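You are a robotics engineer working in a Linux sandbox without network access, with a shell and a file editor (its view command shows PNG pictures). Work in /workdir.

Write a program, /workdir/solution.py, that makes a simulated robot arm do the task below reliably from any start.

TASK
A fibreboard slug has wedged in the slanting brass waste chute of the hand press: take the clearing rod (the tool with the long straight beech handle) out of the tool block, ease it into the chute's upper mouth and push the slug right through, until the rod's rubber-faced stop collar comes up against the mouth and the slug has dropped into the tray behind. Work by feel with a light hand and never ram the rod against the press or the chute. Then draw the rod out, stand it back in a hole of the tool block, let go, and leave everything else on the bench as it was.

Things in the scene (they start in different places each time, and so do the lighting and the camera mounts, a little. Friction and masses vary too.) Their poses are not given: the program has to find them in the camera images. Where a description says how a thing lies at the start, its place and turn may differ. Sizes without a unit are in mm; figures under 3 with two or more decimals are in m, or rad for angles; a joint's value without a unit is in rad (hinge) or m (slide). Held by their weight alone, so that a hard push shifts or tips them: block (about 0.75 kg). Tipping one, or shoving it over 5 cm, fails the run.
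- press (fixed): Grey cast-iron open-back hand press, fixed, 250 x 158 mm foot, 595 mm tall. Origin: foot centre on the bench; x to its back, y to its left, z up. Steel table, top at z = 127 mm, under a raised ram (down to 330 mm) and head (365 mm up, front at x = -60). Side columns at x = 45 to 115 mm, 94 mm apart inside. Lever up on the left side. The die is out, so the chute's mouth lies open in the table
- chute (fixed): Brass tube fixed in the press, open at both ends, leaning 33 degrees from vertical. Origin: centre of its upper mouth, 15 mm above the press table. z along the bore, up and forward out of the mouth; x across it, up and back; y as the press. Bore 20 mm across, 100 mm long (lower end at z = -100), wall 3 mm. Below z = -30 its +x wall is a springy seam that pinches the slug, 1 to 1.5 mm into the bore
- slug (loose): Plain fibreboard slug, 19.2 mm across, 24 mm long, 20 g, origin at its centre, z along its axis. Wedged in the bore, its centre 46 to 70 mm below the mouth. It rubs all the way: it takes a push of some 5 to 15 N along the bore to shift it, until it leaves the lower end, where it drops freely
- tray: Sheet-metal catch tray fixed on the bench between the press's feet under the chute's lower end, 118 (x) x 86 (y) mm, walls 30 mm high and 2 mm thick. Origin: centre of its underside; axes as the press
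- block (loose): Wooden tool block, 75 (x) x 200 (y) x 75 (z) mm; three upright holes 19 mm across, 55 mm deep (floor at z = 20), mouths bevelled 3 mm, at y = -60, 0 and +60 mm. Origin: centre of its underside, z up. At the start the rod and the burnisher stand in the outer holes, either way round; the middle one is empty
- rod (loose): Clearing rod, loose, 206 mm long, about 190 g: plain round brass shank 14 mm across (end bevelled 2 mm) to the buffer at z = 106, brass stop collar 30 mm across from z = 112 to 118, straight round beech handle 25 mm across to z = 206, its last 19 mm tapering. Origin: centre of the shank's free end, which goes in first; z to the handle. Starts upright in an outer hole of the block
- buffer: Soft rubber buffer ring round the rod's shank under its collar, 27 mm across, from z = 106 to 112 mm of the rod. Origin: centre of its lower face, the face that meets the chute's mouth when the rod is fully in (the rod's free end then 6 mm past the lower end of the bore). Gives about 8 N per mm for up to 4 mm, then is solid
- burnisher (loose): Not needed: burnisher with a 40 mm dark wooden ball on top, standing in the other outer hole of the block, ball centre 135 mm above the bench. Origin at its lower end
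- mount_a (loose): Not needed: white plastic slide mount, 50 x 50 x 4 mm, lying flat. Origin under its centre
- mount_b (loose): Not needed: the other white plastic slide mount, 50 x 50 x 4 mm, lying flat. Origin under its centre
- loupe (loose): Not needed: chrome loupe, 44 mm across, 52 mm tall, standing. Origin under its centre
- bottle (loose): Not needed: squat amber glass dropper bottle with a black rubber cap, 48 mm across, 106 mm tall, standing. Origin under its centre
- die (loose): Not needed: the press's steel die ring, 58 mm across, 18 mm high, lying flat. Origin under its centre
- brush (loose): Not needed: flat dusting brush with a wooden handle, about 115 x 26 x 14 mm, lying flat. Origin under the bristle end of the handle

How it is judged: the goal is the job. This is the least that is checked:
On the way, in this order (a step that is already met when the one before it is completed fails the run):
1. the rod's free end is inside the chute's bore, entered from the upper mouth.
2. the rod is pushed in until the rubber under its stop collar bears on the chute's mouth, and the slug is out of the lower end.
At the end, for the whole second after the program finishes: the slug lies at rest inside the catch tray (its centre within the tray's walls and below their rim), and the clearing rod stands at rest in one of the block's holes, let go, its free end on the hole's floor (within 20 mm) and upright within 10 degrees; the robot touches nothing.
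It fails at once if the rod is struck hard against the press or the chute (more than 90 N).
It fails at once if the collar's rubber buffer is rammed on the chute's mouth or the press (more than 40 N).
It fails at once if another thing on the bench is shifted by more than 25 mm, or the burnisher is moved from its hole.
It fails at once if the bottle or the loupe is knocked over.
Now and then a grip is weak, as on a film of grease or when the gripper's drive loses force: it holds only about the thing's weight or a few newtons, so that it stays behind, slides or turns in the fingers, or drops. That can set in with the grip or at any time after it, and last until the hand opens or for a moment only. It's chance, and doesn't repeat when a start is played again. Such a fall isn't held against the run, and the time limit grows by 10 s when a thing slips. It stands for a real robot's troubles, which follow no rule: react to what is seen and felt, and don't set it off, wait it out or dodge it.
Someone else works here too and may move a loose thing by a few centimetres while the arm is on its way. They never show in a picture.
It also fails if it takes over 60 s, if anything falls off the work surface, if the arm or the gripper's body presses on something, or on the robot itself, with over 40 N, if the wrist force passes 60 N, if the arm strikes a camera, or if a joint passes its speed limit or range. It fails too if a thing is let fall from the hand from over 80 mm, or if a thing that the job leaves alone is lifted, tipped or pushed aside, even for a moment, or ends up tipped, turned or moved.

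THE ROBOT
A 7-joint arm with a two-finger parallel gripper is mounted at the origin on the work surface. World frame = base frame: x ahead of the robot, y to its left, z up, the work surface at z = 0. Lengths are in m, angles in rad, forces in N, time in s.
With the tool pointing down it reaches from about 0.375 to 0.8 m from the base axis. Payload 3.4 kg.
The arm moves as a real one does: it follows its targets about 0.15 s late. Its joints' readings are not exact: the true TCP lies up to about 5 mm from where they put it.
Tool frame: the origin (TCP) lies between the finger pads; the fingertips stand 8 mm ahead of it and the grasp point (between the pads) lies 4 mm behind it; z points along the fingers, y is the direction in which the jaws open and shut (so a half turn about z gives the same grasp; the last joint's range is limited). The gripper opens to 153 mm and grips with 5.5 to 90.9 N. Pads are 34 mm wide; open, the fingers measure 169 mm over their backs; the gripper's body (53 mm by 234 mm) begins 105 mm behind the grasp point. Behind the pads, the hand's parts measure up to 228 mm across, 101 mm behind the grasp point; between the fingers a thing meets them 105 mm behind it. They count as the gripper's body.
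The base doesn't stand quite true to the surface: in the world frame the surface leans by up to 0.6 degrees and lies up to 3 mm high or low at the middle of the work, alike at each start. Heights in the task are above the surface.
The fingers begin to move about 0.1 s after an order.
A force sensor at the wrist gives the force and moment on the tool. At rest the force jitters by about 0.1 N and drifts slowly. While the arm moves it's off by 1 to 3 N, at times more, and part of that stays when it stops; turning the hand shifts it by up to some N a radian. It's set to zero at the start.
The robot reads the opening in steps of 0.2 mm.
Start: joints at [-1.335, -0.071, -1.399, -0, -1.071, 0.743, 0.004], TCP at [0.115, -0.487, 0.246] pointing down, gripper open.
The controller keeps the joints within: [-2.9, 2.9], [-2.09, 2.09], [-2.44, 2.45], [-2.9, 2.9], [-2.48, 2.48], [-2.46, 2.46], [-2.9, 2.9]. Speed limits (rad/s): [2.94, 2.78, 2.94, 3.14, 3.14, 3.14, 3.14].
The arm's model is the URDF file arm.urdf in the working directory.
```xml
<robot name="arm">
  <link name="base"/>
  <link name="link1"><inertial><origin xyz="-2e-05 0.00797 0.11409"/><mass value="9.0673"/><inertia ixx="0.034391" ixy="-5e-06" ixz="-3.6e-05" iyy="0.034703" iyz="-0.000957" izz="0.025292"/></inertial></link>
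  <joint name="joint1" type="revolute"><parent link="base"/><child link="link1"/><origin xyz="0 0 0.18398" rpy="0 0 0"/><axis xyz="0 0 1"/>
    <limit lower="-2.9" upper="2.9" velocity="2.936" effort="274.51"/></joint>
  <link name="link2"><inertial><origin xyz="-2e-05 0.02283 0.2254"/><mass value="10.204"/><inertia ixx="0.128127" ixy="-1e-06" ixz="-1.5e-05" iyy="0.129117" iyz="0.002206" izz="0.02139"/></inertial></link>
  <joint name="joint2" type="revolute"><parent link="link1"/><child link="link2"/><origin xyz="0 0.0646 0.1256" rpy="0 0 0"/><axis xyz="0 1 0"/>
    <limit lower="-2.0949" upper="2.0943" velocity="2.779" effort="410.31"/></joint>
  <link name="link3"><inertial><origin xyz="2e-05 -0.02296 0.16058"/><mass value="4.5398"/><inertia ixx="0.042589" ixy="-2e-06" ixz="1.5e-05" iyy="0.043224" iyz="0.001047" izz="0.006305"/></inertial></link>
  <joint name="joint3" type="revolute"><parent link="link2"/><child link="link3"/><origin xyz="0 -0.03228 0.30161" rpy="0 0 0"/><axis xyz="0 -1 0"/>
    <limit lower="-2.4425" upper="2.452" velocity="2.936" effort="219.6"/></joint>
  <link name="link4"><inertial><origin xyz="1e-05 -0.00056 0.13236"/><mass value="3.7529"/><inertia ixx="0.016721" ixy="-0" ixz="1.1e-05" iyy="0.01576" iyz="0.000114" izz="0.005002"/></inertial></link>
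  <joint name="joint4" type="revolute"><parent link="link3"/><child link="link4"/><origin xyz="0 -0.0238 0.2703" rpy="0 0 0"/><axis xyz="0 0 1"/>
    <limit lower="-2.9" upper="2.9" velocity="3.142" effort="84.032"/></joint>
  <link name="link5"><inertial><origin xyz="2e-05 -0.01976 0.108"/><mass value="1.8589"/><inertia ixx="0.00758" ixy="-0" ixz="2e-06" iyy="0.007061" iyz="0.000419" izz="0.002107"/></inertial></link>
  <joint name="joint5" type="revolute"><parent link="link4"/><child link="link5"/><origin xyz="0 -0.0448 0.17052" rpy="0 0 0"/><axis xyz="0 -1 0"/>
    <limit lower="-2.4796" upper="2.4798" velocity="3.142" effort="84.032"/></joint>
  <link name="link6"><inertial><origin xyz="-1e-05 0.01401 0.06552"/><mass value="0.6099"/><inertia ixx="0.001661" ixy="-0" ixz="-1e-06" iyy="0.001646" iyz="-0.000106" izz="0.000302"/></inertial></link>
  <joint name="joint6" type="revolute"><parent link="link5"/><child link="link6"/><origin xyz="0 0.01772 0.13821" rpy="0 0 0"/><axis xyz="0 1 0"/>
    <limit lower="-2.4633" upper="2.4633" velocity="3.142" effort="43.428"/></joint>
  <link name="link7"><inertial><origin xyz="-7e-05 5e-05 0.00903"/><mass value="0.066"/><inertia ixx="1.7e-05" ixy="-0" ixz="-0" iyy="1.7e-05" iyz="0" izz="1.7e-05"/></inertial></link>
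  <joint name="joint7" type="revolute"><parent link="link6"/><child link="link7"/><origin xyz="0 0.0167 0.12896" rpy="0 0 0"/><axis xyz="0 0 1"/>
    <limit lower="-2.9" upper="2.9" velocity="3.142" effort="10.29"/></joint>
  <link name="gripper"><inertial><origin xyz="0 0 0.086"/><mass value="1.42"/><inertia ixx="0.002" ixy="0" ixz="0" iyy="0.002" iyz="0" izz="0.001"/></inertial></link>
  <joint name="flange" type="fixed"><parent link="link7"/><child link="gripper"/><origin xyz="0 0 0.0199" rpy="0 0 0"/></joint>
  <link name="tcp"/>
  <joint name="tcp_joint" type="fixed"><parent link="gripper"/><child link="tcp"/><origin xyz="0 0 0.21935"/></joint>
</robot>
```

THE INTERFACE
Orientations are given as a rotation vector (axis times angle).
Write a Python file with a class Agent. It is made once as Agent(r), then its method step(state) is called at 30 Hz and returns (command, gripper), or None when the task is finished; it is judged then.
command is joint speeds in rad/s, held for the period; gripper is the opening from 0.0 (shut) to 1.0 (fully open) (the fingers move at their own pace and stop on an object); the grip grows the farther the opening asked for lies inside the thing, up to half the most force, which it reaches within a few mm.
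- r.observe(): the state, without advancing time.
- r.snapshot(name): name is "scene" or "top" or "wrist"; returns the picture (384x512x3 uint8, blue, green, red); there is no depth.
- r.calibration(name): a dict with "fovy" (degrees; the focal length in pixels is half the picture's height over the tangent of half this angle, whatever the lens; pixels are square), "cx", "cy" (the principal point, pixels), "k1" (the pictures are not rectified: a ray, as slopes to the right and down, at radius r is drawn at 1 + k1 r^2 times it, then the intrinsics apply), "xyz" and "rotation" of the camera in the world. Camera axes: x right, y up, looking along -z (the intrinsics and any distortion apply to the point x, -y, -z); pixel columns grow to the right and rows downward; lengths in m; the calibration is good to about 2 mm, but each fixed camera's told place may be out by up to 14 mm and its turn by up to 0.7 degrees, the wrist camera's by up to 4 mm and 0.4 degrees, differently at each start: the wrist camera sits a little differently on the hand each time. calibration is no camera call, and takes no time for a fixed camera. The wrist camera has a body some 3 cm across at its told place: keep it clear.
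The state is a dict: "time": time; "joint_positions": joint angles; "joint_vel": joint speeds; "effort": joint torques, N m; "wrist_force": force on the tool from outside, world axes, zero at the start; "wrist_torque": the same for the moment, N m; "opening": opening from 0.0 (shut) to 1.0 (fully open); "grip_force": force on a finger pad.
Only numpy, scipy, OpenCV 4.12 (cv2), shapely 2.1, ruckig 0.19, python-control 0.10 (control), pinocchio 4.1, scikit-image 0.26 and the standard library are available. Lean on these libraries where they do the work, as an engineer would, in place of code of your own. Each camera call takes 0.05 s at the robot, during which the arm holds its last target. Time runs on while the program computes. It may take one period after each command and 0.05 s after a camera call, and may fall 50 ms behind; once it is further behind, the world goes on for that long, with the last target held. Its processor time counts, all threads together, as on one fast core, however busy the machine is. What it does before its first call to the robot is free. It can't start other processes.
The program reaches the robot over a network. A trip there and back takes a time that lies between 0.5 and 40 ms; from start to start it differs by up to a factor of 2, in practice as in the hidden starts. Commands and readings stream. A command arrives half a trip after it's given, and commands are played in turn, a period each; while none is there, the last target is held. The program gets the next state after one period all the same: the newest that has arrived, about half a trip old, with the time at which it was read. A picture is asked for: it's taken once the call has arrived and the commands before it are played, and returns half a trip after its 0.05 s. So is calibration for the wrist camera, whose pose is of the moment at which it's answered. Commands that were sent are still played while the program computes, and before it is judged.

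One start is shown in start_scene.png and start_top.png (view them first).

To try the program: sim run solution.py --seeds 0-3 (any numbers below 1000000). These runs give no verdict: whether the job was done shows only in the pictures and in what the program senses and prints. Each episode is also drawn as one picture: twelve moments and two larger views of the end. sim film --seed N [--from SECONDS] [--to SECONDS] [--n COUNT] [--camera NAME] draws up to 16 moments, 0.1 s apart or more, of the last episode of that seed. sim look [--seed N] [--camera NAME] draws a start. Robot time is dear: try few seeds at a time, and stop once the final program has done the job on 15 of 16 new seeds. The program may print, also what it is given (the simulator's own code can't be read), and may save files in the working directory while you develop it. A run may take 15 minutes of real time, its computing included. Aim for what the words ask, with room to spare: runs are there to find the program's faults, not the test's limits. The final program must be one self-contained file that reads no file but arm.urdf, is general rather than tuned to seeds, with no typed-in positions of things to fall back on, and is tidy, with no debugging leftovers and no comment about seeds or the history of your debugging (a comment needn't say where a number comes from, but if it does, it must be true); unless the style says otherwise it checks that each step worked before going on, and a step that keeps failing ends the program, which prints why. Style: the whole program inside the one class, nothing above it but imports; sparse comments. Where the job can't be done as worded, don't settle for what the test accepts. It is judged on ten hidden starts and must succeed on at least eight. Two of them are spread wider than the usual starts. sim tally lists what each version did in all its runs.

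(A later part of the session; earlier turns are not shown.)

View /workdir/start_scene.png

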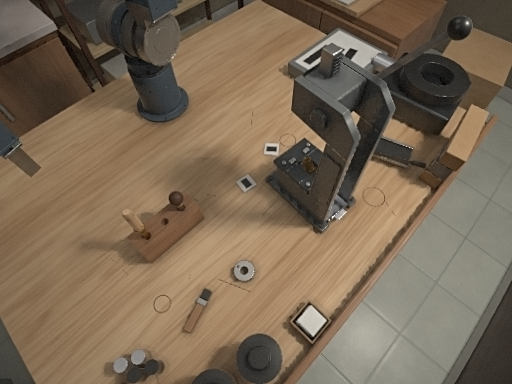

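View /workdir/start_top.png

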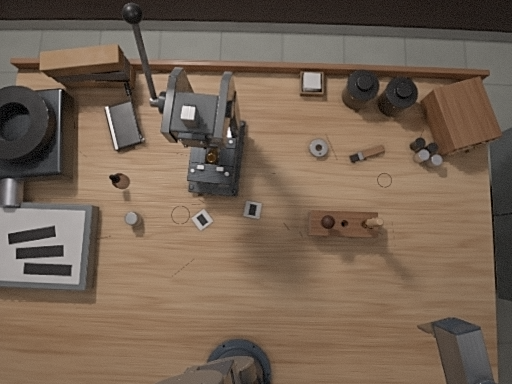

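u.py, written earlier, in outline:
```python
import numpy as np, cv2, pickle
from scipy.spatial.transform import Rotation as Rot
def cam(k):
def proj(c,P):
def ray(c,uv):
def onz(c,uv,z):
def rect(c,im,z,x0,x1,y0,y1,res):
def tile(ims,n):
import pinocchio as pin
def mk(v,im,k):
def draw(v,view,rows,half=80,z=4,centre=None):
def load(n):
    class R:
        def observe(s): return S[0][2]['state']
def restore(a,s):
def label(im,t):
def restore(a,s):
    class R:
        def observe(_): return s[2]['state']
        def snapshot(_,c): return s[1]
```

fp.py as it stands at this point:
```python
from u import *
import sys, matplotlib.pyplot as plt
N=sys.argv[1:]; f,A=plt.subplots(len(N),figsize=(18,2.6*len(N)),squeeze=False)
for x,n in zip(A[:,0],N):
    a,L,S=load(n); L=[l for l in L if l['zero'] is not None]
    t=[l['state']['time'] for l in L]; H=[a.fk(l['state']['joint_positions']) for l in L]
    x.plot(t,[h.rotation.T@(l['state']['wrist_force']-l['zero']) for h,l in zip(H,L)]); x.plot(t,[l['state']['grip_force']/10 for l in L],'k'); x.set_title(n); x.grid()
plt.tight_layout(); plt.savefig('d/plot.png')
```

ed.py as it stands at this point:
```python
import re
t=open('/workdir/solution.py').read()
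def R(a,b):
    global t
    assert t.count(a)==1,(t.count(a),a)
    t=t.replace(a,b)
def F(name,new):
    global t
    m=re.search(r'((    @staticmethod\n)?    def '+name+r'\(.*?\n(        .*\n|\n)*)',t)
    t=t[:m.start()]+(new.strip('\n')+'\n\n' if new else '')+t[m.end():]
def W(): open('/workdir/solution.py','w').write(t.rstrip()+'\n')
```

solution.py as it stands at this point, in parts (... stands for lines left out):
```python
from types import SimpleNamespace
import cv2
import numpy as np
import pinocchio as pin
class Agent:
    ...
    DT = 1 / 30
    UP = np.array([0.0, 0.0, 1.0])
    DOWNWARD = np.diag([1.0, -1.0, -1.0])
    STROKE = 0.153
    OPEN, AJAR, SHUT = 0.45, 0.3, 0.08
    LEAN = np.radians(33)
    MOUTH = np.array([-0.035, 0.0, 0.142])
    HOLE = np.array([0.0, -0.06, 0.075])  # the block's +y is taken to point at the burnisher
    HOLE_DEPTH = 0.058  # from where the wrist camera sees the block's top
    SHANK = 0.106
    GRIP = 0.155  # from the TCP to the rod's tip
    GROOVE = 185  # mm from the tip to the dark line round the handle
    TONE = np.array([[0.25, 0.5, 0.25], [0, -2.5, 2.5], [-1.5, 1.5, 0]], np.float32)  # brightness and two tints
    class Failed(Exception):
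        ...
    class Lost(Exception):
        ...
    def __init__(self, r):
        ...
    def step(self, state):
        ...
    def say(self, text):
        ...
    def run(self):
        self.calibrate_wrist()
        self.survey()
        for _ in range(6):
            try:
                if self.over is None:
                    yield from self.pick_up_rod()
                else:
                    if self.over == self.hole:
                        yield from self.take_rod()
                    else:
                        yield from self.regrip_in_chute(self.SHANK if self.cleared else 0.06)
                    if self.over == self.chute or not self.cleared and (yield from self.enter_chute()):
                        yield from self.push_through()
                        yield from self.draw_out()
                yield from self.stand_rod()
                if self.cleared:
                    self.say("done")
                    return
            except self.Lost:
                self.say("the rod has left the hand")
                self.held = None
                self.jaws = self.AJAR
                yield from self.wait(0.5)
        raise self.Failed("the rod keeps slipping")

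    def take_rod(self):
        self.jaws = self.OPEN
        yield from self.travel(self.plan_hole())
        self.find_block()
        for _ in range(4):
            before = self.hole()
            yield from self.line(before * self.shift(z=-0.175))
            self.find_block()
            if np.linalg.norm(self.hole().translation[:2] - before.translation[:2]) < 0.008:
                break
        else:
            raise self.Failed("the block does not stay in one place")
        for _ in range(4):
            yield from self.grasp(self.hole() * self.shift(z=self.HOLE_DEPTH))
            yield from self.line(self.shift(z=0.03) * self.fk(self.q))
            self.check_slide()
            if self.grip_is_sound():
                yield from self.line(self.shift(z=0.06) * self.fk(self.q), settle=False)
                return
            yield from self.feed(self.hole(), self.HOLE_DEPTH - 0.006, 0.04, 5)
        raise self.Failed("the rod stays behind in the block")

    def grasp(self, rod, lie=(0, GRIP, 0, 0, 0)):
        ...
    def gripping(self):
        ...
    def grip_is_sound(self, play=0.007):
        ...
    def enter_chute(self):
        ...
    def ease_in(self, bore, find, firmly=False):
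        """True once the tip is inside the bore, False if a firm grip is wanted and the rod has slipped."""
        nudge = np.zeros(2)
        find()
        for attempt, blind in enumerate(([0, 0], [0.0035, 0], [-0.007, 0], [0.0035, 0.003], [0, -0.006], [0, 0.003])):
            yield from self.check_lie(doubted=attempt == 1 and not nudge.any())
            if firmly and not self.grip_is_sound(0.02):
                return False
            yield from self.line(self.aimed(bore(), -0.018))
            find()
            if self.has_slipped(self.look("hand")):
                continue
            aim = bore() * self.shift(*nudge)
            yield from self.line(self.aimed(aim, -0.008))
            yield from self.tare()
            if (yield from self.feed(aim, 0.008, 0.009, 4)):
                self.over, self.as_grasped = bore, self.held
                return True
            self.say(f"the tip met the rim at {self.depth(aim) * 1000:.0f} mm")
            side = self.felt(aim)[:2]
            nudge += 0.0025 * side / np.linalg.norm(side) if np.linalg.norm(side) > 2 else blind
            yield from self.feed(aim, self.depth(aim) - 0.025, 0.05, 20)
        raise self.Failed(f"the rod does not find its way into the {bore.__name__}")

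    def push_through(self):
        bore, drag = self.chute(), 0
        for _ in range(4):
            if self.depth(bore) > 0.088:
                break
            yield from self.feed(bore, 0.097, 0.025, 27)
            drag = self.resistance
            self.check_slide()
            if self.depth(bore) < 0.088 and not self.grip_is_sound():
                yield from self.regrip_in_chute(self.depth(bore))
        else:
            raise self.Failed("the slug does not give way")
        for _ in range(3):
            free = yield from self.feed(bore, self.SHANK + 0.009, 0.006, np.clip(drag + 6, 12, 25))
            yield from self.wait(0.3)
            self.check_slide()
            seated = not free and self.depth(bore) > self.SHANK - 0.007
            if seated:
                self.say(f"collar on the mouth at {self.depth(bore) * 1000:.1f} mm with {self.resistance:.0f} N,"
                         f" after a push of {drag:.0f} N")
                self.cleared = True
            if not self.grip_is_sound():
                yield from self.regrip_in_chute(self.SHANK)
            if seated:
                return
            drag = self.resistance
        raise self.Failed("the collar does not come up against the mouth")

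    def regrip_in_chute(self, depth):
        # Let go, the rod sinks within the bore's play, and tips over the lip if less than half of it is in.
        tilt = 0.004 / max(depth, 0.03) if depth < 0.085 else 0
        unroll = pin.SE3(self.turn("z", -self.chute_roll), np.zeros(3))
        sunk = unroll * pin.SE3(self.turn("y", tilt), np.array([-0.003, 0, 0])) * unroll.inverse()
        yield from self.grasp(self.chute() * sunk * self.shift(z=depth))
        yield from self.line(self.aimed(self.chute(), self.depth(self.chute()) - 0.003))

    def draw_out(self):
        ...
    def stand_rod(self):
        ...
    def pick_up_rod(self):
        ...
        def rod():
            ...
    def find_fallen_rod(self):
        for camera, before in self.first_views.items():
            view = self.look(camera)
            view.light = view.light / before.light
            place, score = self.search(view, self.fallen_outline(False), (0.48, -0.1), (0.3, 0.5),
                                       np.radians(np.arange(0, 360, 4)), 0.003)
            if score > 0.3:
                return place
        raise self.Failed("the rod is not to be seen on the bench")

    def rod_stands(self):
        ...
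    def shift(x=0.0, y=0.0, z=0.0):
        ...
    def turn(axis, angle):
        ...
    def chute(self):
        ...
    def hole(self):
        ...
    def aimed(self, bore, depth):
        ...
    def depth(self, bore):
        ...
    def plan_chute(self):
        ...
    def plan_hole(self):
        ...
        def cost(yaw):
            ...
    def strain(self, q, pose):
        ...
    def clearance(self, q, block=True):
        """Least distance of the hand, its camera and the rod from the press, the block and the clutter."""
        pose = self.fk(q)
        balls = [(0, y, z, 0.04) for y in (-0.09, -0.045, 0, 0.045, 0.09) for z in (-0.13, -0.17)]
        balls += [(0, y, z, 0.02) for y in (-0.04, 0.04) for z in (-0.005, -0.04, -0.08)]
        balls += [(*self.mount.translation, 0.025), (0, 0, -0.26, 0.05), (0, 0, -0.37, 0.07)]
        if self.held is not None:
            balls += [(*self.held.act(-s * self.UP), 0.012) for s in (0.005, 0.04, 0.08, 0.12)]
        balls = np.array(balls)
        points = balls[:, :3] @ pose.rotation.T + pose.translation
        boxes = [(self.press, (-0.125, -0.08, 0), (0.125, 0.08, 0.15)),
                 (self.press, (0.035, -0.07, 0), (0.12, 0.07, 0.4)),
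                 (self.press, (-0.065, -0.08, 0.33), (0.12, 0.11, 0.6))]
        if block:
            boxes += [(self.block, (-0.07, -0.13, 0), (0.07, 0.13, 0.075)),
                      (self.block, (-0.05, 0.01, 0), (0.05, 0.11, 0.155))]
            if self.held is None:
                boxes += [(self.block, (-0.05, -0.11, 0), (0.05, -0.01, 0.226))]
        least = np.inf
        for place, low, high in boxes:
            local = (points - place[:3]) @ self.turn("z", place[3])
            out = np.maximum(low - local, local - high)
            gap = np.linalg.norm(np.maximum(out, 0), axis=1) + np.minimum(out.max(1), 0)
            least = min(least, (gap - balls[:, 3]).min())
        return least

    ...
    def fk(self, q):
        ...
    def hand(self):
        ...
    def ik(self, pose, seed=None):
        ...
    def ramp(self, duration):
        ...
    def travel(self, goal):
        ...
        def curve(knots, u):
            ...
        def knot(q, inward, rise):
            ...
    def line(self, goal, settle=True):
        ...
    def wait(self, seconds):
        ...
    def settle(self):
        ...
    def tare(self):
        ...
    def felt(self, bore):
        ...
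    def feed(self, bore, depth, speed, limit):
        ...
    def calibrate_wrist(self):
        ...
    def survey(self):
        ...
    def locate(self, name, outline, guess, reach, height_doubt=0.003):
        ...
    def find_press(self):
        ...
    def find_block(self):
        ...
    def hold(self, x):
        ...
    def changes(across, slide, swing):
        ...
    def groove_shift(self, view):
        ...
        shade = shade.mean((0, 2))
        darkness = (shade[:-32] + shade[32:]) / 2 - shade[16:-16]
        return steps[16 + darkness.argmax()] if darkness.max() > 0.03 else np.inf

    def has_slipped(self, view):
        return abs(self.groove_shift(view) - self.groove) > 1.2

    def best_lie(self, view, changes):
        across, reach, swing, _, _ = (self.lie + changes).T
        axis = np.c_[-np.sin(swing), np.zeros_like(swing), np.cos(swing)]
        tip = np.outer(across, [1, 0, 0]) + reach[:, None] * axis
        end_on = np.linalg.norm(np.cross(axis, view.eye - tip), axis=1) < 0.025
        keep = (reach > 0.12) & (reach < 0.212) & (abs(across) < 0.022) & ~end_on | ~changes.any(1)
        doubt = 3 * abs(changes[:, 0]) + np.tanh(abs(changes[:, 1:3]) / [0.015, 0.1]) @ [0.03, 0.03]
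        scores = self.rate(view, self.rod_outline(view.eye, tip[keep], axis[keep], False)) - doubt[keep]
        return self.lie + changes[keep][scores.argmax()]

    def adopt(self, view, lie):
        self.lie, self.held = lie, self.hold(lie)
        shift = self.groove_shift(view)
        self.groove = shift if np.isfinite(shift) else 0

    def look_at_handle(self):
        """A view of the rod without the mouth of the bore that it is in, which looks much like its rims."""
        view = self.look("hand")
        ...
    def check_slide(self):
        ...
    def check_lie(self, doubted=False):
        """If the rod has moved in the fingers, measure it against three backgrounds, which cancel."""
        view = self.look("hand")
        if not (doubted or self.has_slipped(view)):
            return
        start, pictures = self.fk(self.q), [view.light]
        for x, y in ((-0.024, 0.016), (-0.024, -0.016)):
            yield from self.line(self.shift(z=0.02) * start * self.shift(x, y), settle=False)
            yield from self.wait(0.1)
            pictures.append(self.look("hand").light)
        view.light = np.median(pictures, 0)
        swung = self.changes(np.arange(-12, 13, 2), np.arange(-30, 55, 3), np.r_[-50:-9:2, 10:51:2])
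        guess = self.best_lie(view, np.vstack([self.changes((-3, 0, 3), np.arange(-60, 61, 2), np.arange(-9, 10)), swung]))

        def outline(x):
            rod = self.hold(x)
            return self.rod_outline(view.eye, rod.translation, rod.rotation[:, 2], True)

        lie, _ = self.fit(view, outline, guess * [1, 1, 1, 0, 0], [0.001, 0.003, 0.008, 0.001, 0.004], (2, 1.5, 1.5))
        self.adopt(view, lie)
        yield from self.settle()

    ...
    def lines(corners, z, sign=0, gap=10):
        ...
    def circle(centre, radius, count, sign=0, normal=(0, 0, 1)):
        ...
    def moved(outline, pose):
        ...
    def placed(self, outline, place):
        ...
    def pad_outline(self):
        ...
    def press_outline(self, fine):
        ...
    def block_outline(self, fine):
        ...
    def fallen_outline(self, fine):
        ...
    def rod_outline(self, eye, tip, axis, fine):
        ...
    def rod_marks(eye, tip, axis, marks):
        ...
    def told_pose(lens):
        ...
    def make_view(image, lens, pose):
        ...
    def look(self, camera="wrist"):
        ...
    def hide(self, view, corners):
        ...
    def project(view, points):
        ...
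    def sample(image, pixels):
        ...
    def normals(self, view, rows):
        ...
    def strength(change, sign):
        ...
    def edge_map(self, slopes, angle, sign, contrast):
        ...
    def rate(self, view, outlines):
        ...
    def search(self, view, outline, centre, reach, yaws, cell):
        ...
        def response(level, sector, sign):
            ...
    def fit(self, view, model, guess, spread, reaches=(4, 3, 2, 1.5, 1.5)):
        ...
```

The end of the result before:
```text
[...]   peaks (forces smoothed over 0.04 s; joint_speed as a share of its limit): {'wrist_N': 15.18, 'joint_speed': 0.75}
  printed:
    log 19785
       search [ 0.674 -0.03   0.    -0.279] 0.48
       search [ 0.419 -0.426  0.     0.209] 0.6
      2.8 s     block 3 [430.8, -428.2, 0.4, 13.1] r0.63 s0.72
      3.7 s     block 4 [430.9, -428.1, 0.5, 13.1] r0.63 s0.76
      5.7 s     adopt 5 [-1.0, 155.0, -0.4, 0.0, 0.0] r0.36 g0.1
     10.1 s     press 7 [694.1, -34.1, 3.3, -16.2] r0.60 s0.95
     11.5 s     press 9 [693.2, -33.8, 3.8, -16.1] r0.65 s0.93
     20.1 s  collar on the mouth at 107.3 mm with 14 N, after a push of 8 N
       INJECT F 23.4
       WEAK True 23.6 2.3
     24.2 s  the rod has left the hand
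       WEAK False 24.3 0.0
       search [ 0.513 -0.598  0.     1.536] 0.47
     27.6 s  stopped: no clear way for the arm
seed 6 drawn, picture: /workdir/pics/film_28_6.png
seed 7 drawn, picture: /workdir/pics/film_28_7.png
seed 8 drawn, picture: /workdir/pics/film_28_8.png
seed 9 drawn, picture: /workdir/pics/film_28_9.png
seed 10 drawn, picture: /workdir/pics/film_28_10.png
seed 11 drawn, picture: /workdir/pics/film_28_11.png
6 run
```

```bash
cd /workdir; cat > raw.py <<'E'
from u import *
import sys
out=[]
for arg in sys.argv[1:]:
    n,I=arg.split(':'); a,L,S=load(n)
    for i in map(int,I.split(',')):
        im=S[i][1].copy()
        if S[i][0] in('hand','wrist'): im=cv2.resize(im[40:280,83:403],(512,384),interpolation=cv2.INTER_CUBIC)
        out.append(label(im,f'{n}:{i}'))
cv2.imwrite('d/raw.png',tile(out,4))
E
python raw.py 28724:11,12,13,15,-1 39805:10,14,18 04020:8,10,12,-1 19785:-3,-1 01609:15,-1;  python fp.py 28724 01609 39805; python -c "
from u import *
o=[]
for n in ('01609','39805','19785'):
  a,L,S=load(n); restore(a,S[-1]); v=a.look('scene'); p=a.placed(np.array([[.06,0,.01,0,0,0,0]]),a.press)
  for i in (2,-1): v.image=S[i][1]; o.append(draw(a,v,p,40,6))
cv2.imwrite('d/t9.png',tile(o[::2]+o[1::2],3))"
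```

View /workdir/d/raw.png

View /workdir/d/plot.png

View /workdir/d/t9.png

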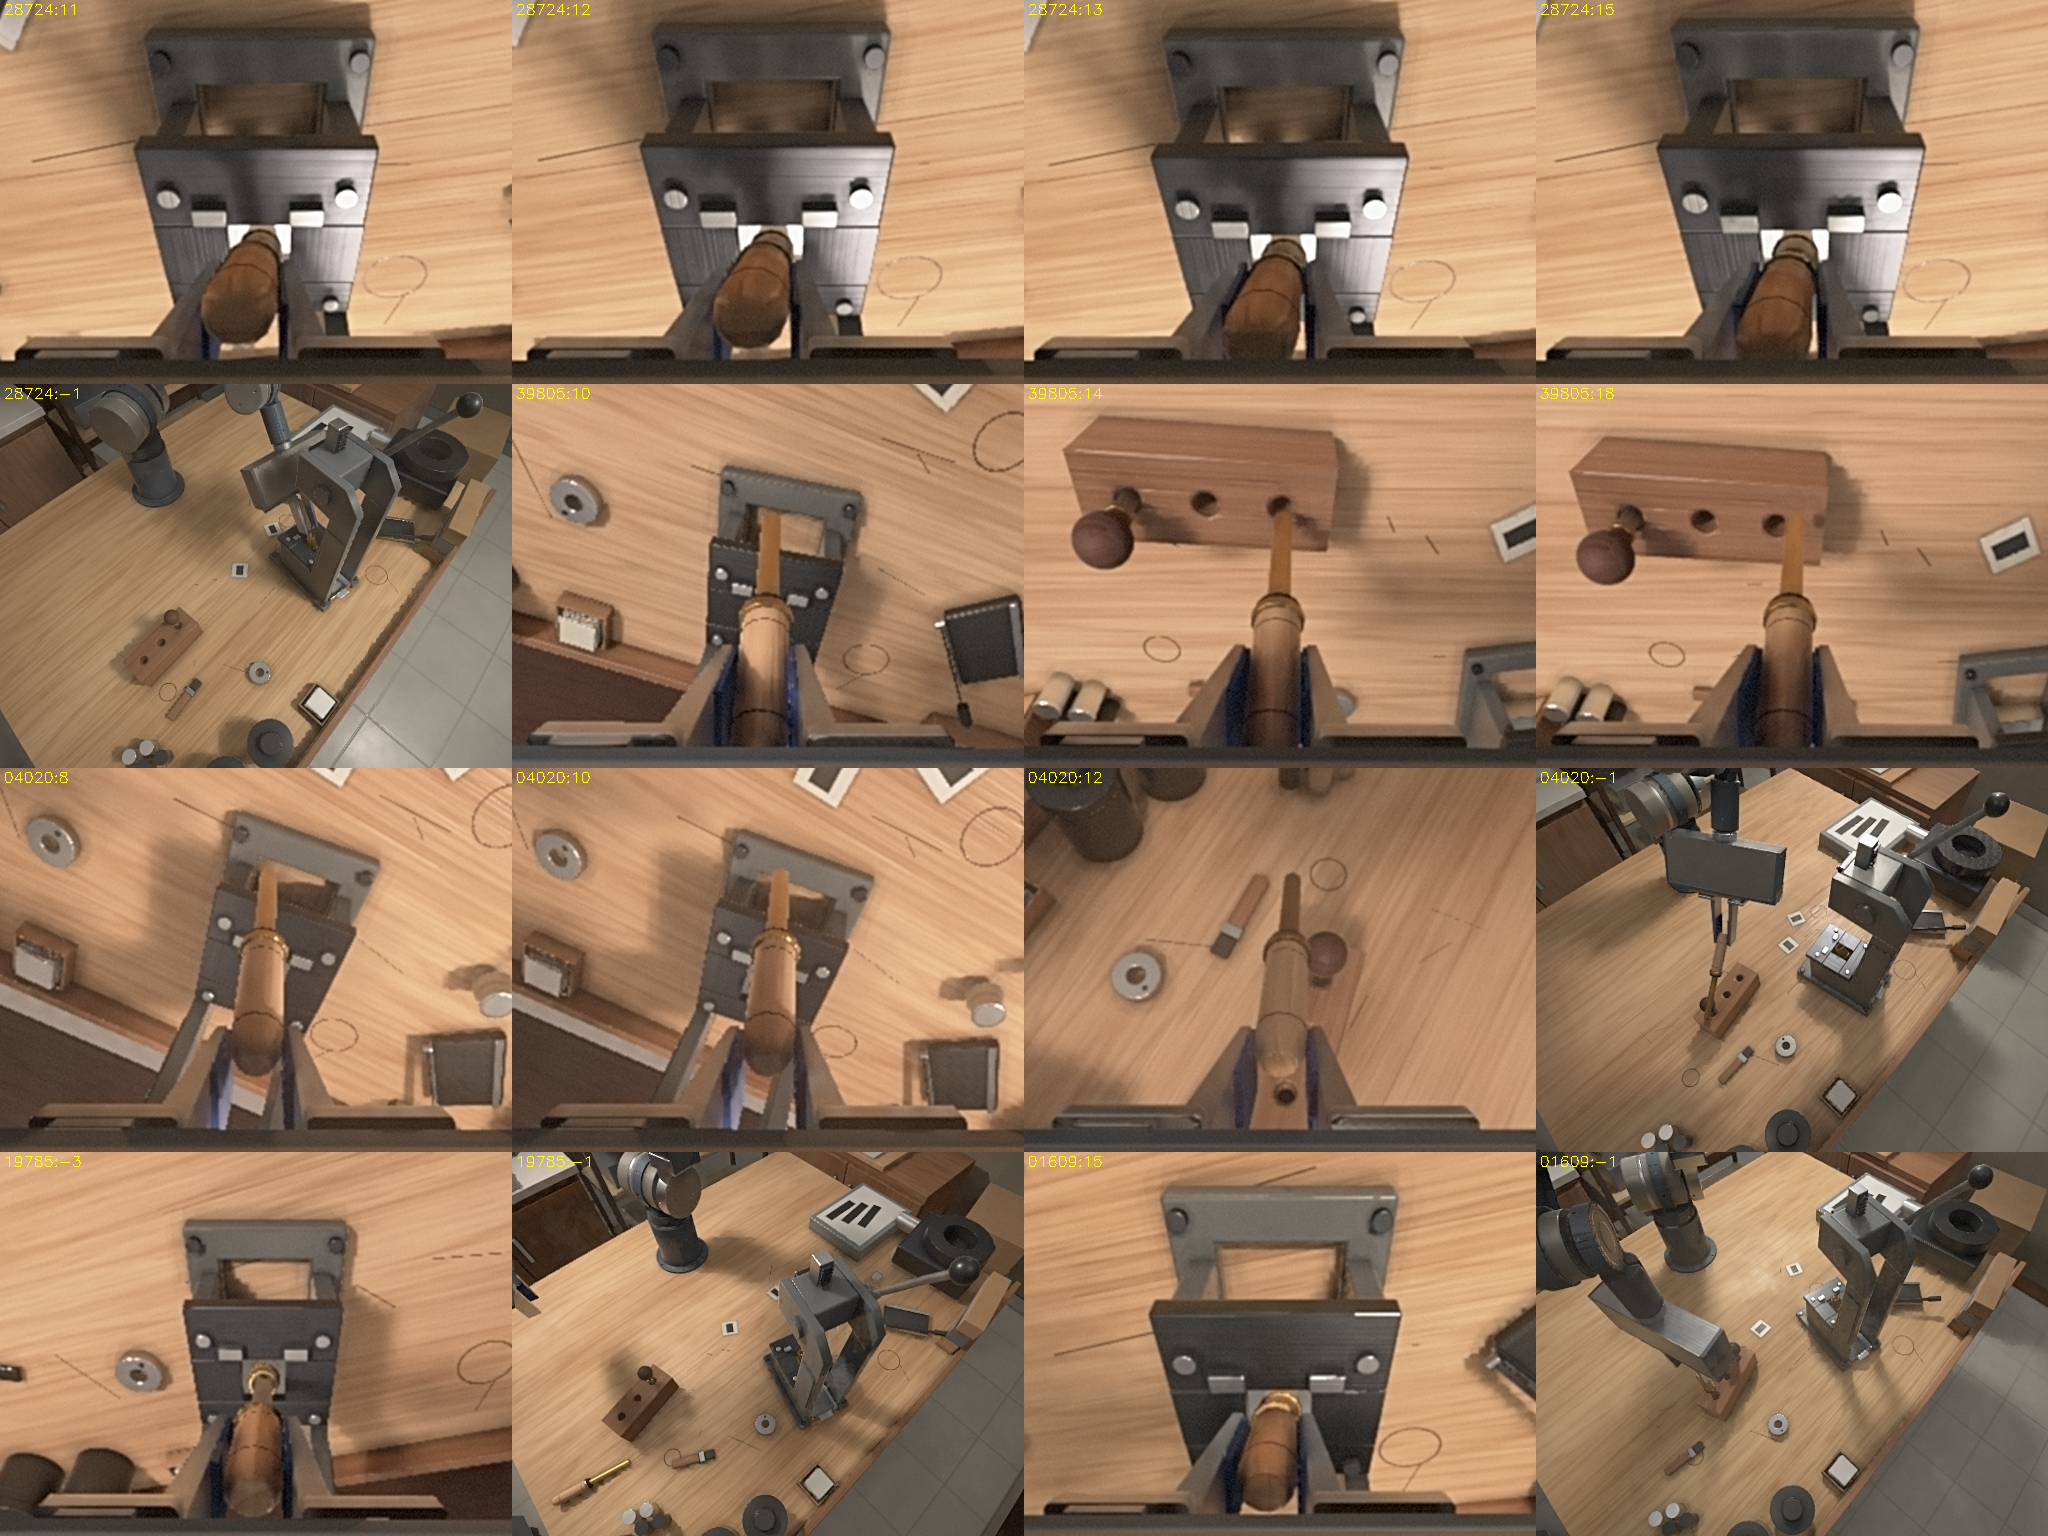

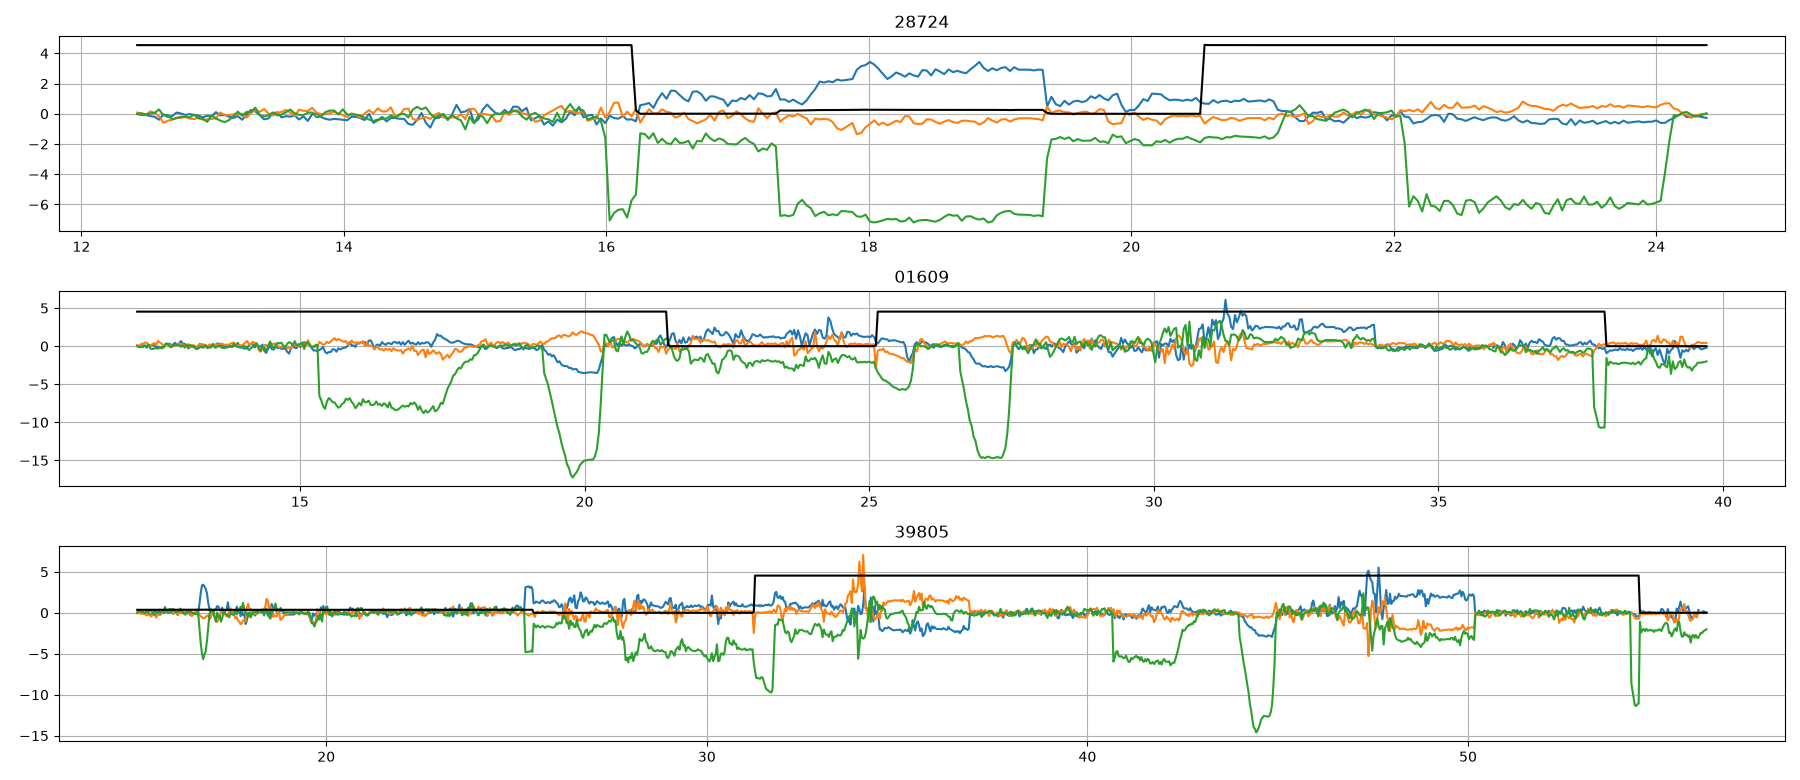

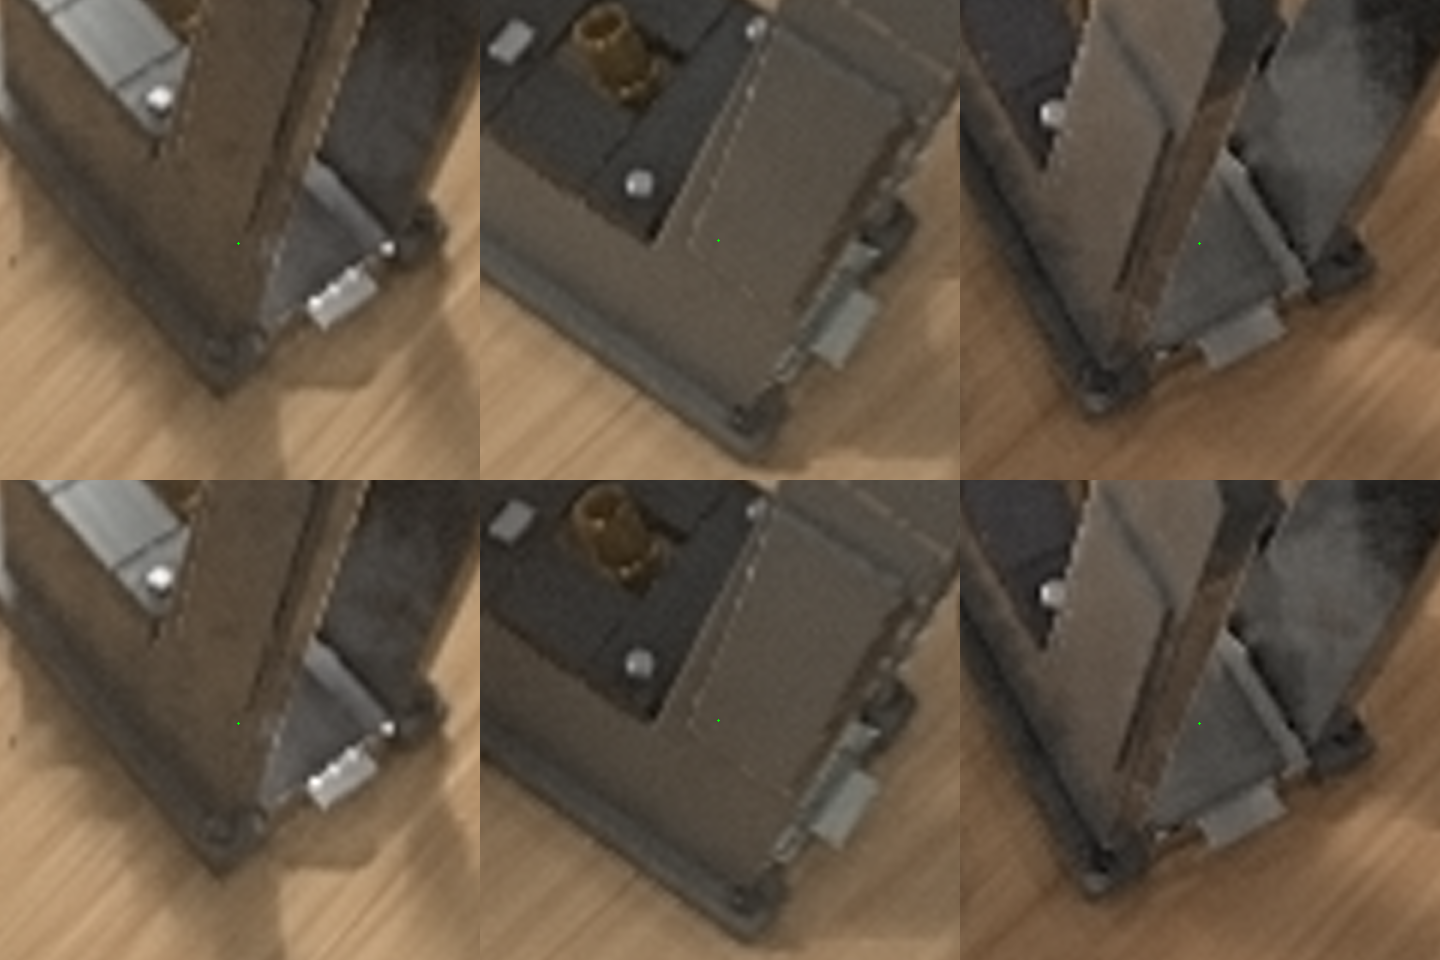

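```bash
cd /workdir; python - <<'E'
from ed import *
F('best_lie','''
    def best_lie(self, view, changes):
        across, reach, swing, _, _ = (self.lie + changes).T
        axis = np.c_[-np.sin(swing), np.zeros_like(swing), np.cos(swing)]
        tip = np.outer(across, [1, 0, 0]) + reach[:, None] * axis
        end_on = np.linalg.norm(np.cross(axis, view.eye - tip), axis=1) < 0.025
        on_taper = self.state["opening"] * self.STROKE < 0.023
        keep = (reach > (0.19 if on_taper else 0.12)) & (reach < 0.222) & (abs(across) < 0.025) & ~end_on
        keep |= ~changes.any(1)
        doubt = 2 * abs(changes[:, 0]) + np.tanh(abs(changes[:, 1:3]) / [0.015, 0.1]) @ [0.02, 0.02]
        scores = self.rate(view, self.rod_outline(view.eye, tip[keep], axis[keep], False)) - doubt[keep]
        return self.lie + changes[keep][scores.argmax()]
''')
F('check_slide','''
    def check_slide(self, doubted=False):
        """Inside a bore the rod can slide lengthwise in the fingers; in the chute it can also tip over the lip."""
        view = self.look_at_handle()
        if doubted or self.has_slipped(view):
            changes = self.changes(np.arange(-22, 9) if self.over == self.chute else 0, np.arange(-70, 71), 0)
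            changes[:, 2] = 0.85 * changes[:, 0] / max(self.lie[1] - self.depth(self.over()), 0.08)
            self.adopt(view, self.best_lie(view, changes))
''')
R("np.arange(-12, 13, 2), np.arange(-30, 55, 3), np.r_[-50:-9:2, 10:51:2])","np.arange(-16, 13, 2), np.arange(-30, 67, 3), np.r_[-50:-9:2, 10:51:2])\n        if abs(self.lie[2]) < 0.17:\n            swung = swung[swung[:, 2] > 0]  # the camera's side is the lower one")
R("            if self.held is None:\n                boxes","            if self.held is None and self.over == self.hole:\n                boxes")
R("(0.48, -0.1), (0.3, 0.5)","(0.48, -0.12), (0.3, 0.6)")
F('push_through','''
    def push_through(self):
        bore, drag, slow_from = self.chute(), 0, 0.097
        for _ in range(4):
            if self.depth(bore) < slow_from - 0.01:
                yield from self.feed(bore, slow_from, 0.025, 27)
                drag = self.resistance
                self.check_slide()
            if self.grip_is_sound():
                # Far enough to seat the rod even if it slides back until its collar meets the fingertips.
                free = yield from self.feed(bore, self.lie[1] - 0.016, 0.006, np.clip(drag + 6, 12, 27))
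                yield from self.wait(0.3)
                self.check_slide()
                if self.grip_is_sound():
                    if not free and self.depth(bore) > slow_from + 0.002:
                        self.say(f"collar on the mouth at {self.depth(bore) * 1000:.1f} mm with "
                                 f"{self.resistance:.0f} N, after a push of {drag:.0f} N")
                        self.cleared = True
                        return
                    drag = self.resistance
                    continue
            yield from self.regrip_in_chute(min(self.depth(bore), self.SHANK))
            slow_from = 0.09
        raise self.Failed("the collar does not come up against the mouth")
''')
R('''        yield from self.grasp(self.chute() * sunk * self.shift(z=depth))
''','''        yield from self.grasp(self.chute() * sunk * self.shift(z=depth))
        self.check_slide(doubted=True)
        self.as_grasped = self.held
''')
R("else 0.06)","else 0.045)")
R('''            yield from self.feed(self.hole(), self.HOLE_DEPTH - 0.006, 0.04, 5)
''','''            yield from self.tare()
            yield from self.feed(self.hole(), self.HOLE_DEPTH - 0.005, 0.04, 5)
''')
W()
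E
cat > a11.py <<'E'
from u import *
out=[]
def show(a,S,n,i):
    v=a.look('hand'); v.image=S[i][1]; o=a.rod_outline(v.eye,a.held.translation,a.held.rotation[:,2],False)
    print(n,i,(a.lie*[1e3,1e3,57.3,1e3,57.3]).round(1),a.groove_shift(v),a.depth(a.chute())); out.append(label(draw(a,v,o,90,4,(243,185))[:,200:520],f'{n}:{i}'))
for n,I in (('28724',(11,12,13,14,15)),('01609',(11,12,13,15)),('19785',(11,12))):
    a,L,S=load(n)
    for i in I:
        restore(a,S[i]); a.over=a.chute; a.lie=np.array([-.001,.155,-.007,0,0]); a.held=a.hold(a.lie); a.check_slide(True); show(a,S,n,i)
a,L,S=load('04020'); restore(a,S[8]); a.groove=0; it=iter([8,9,10,10]); a.r.snapshot=lambda c:S[next(it)][1]; a.state=S[8][2]['state']; print(a.state['opening']*153); list(a.check_lie()); show(a,S,'D',10)
cv2.imwrite('d/t9.png',tile(out,6))
E
python a11.py
```

View /workdir/d/t9.png

```text
28724 11 [-12.  121.   -7.1   0.    0. ] 0.375 0.060142681495096204
28724 12 [-11.  123.   -6.5   0.    0. ] -0.25 0.07043332489146403
28724 13 [ -7.  156.   -4.1   0.    0. ] inf 0.10675591683547994
28724 14 [ -6.  156.   -3.4   0.    0. ] inf 0.11591188074597746
28724 15 [ -7.  152.   -4.1   0.    0. ] inf 0.11093863054363665
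01609 11 [ -2. 183.  -1.   0.   0.] inf 0.12327911708579609
01609 12 [  0.  154.    0.2   0.    0. ] -1.0 0.1072013708521869
01609 13 [ -1.  152.   -0.4   0.    0. ] 0.125 0.06231173707772062
01609 15 [ -2. 152.  -1.   0.   0.] -0.25 0.1029338422648665
19785 11 [ -1.  155.   -0.4   0.    0. ] 0.25 0.09512405539499086
19785 12 [ -2. 149.  -1.   0.   0.] 0.0 0.10133011169978456
24.165794637017658
D 10 [-13.6 187.3  28.3  -0.2   0.2] 0.0 -0.05079781334103767
```

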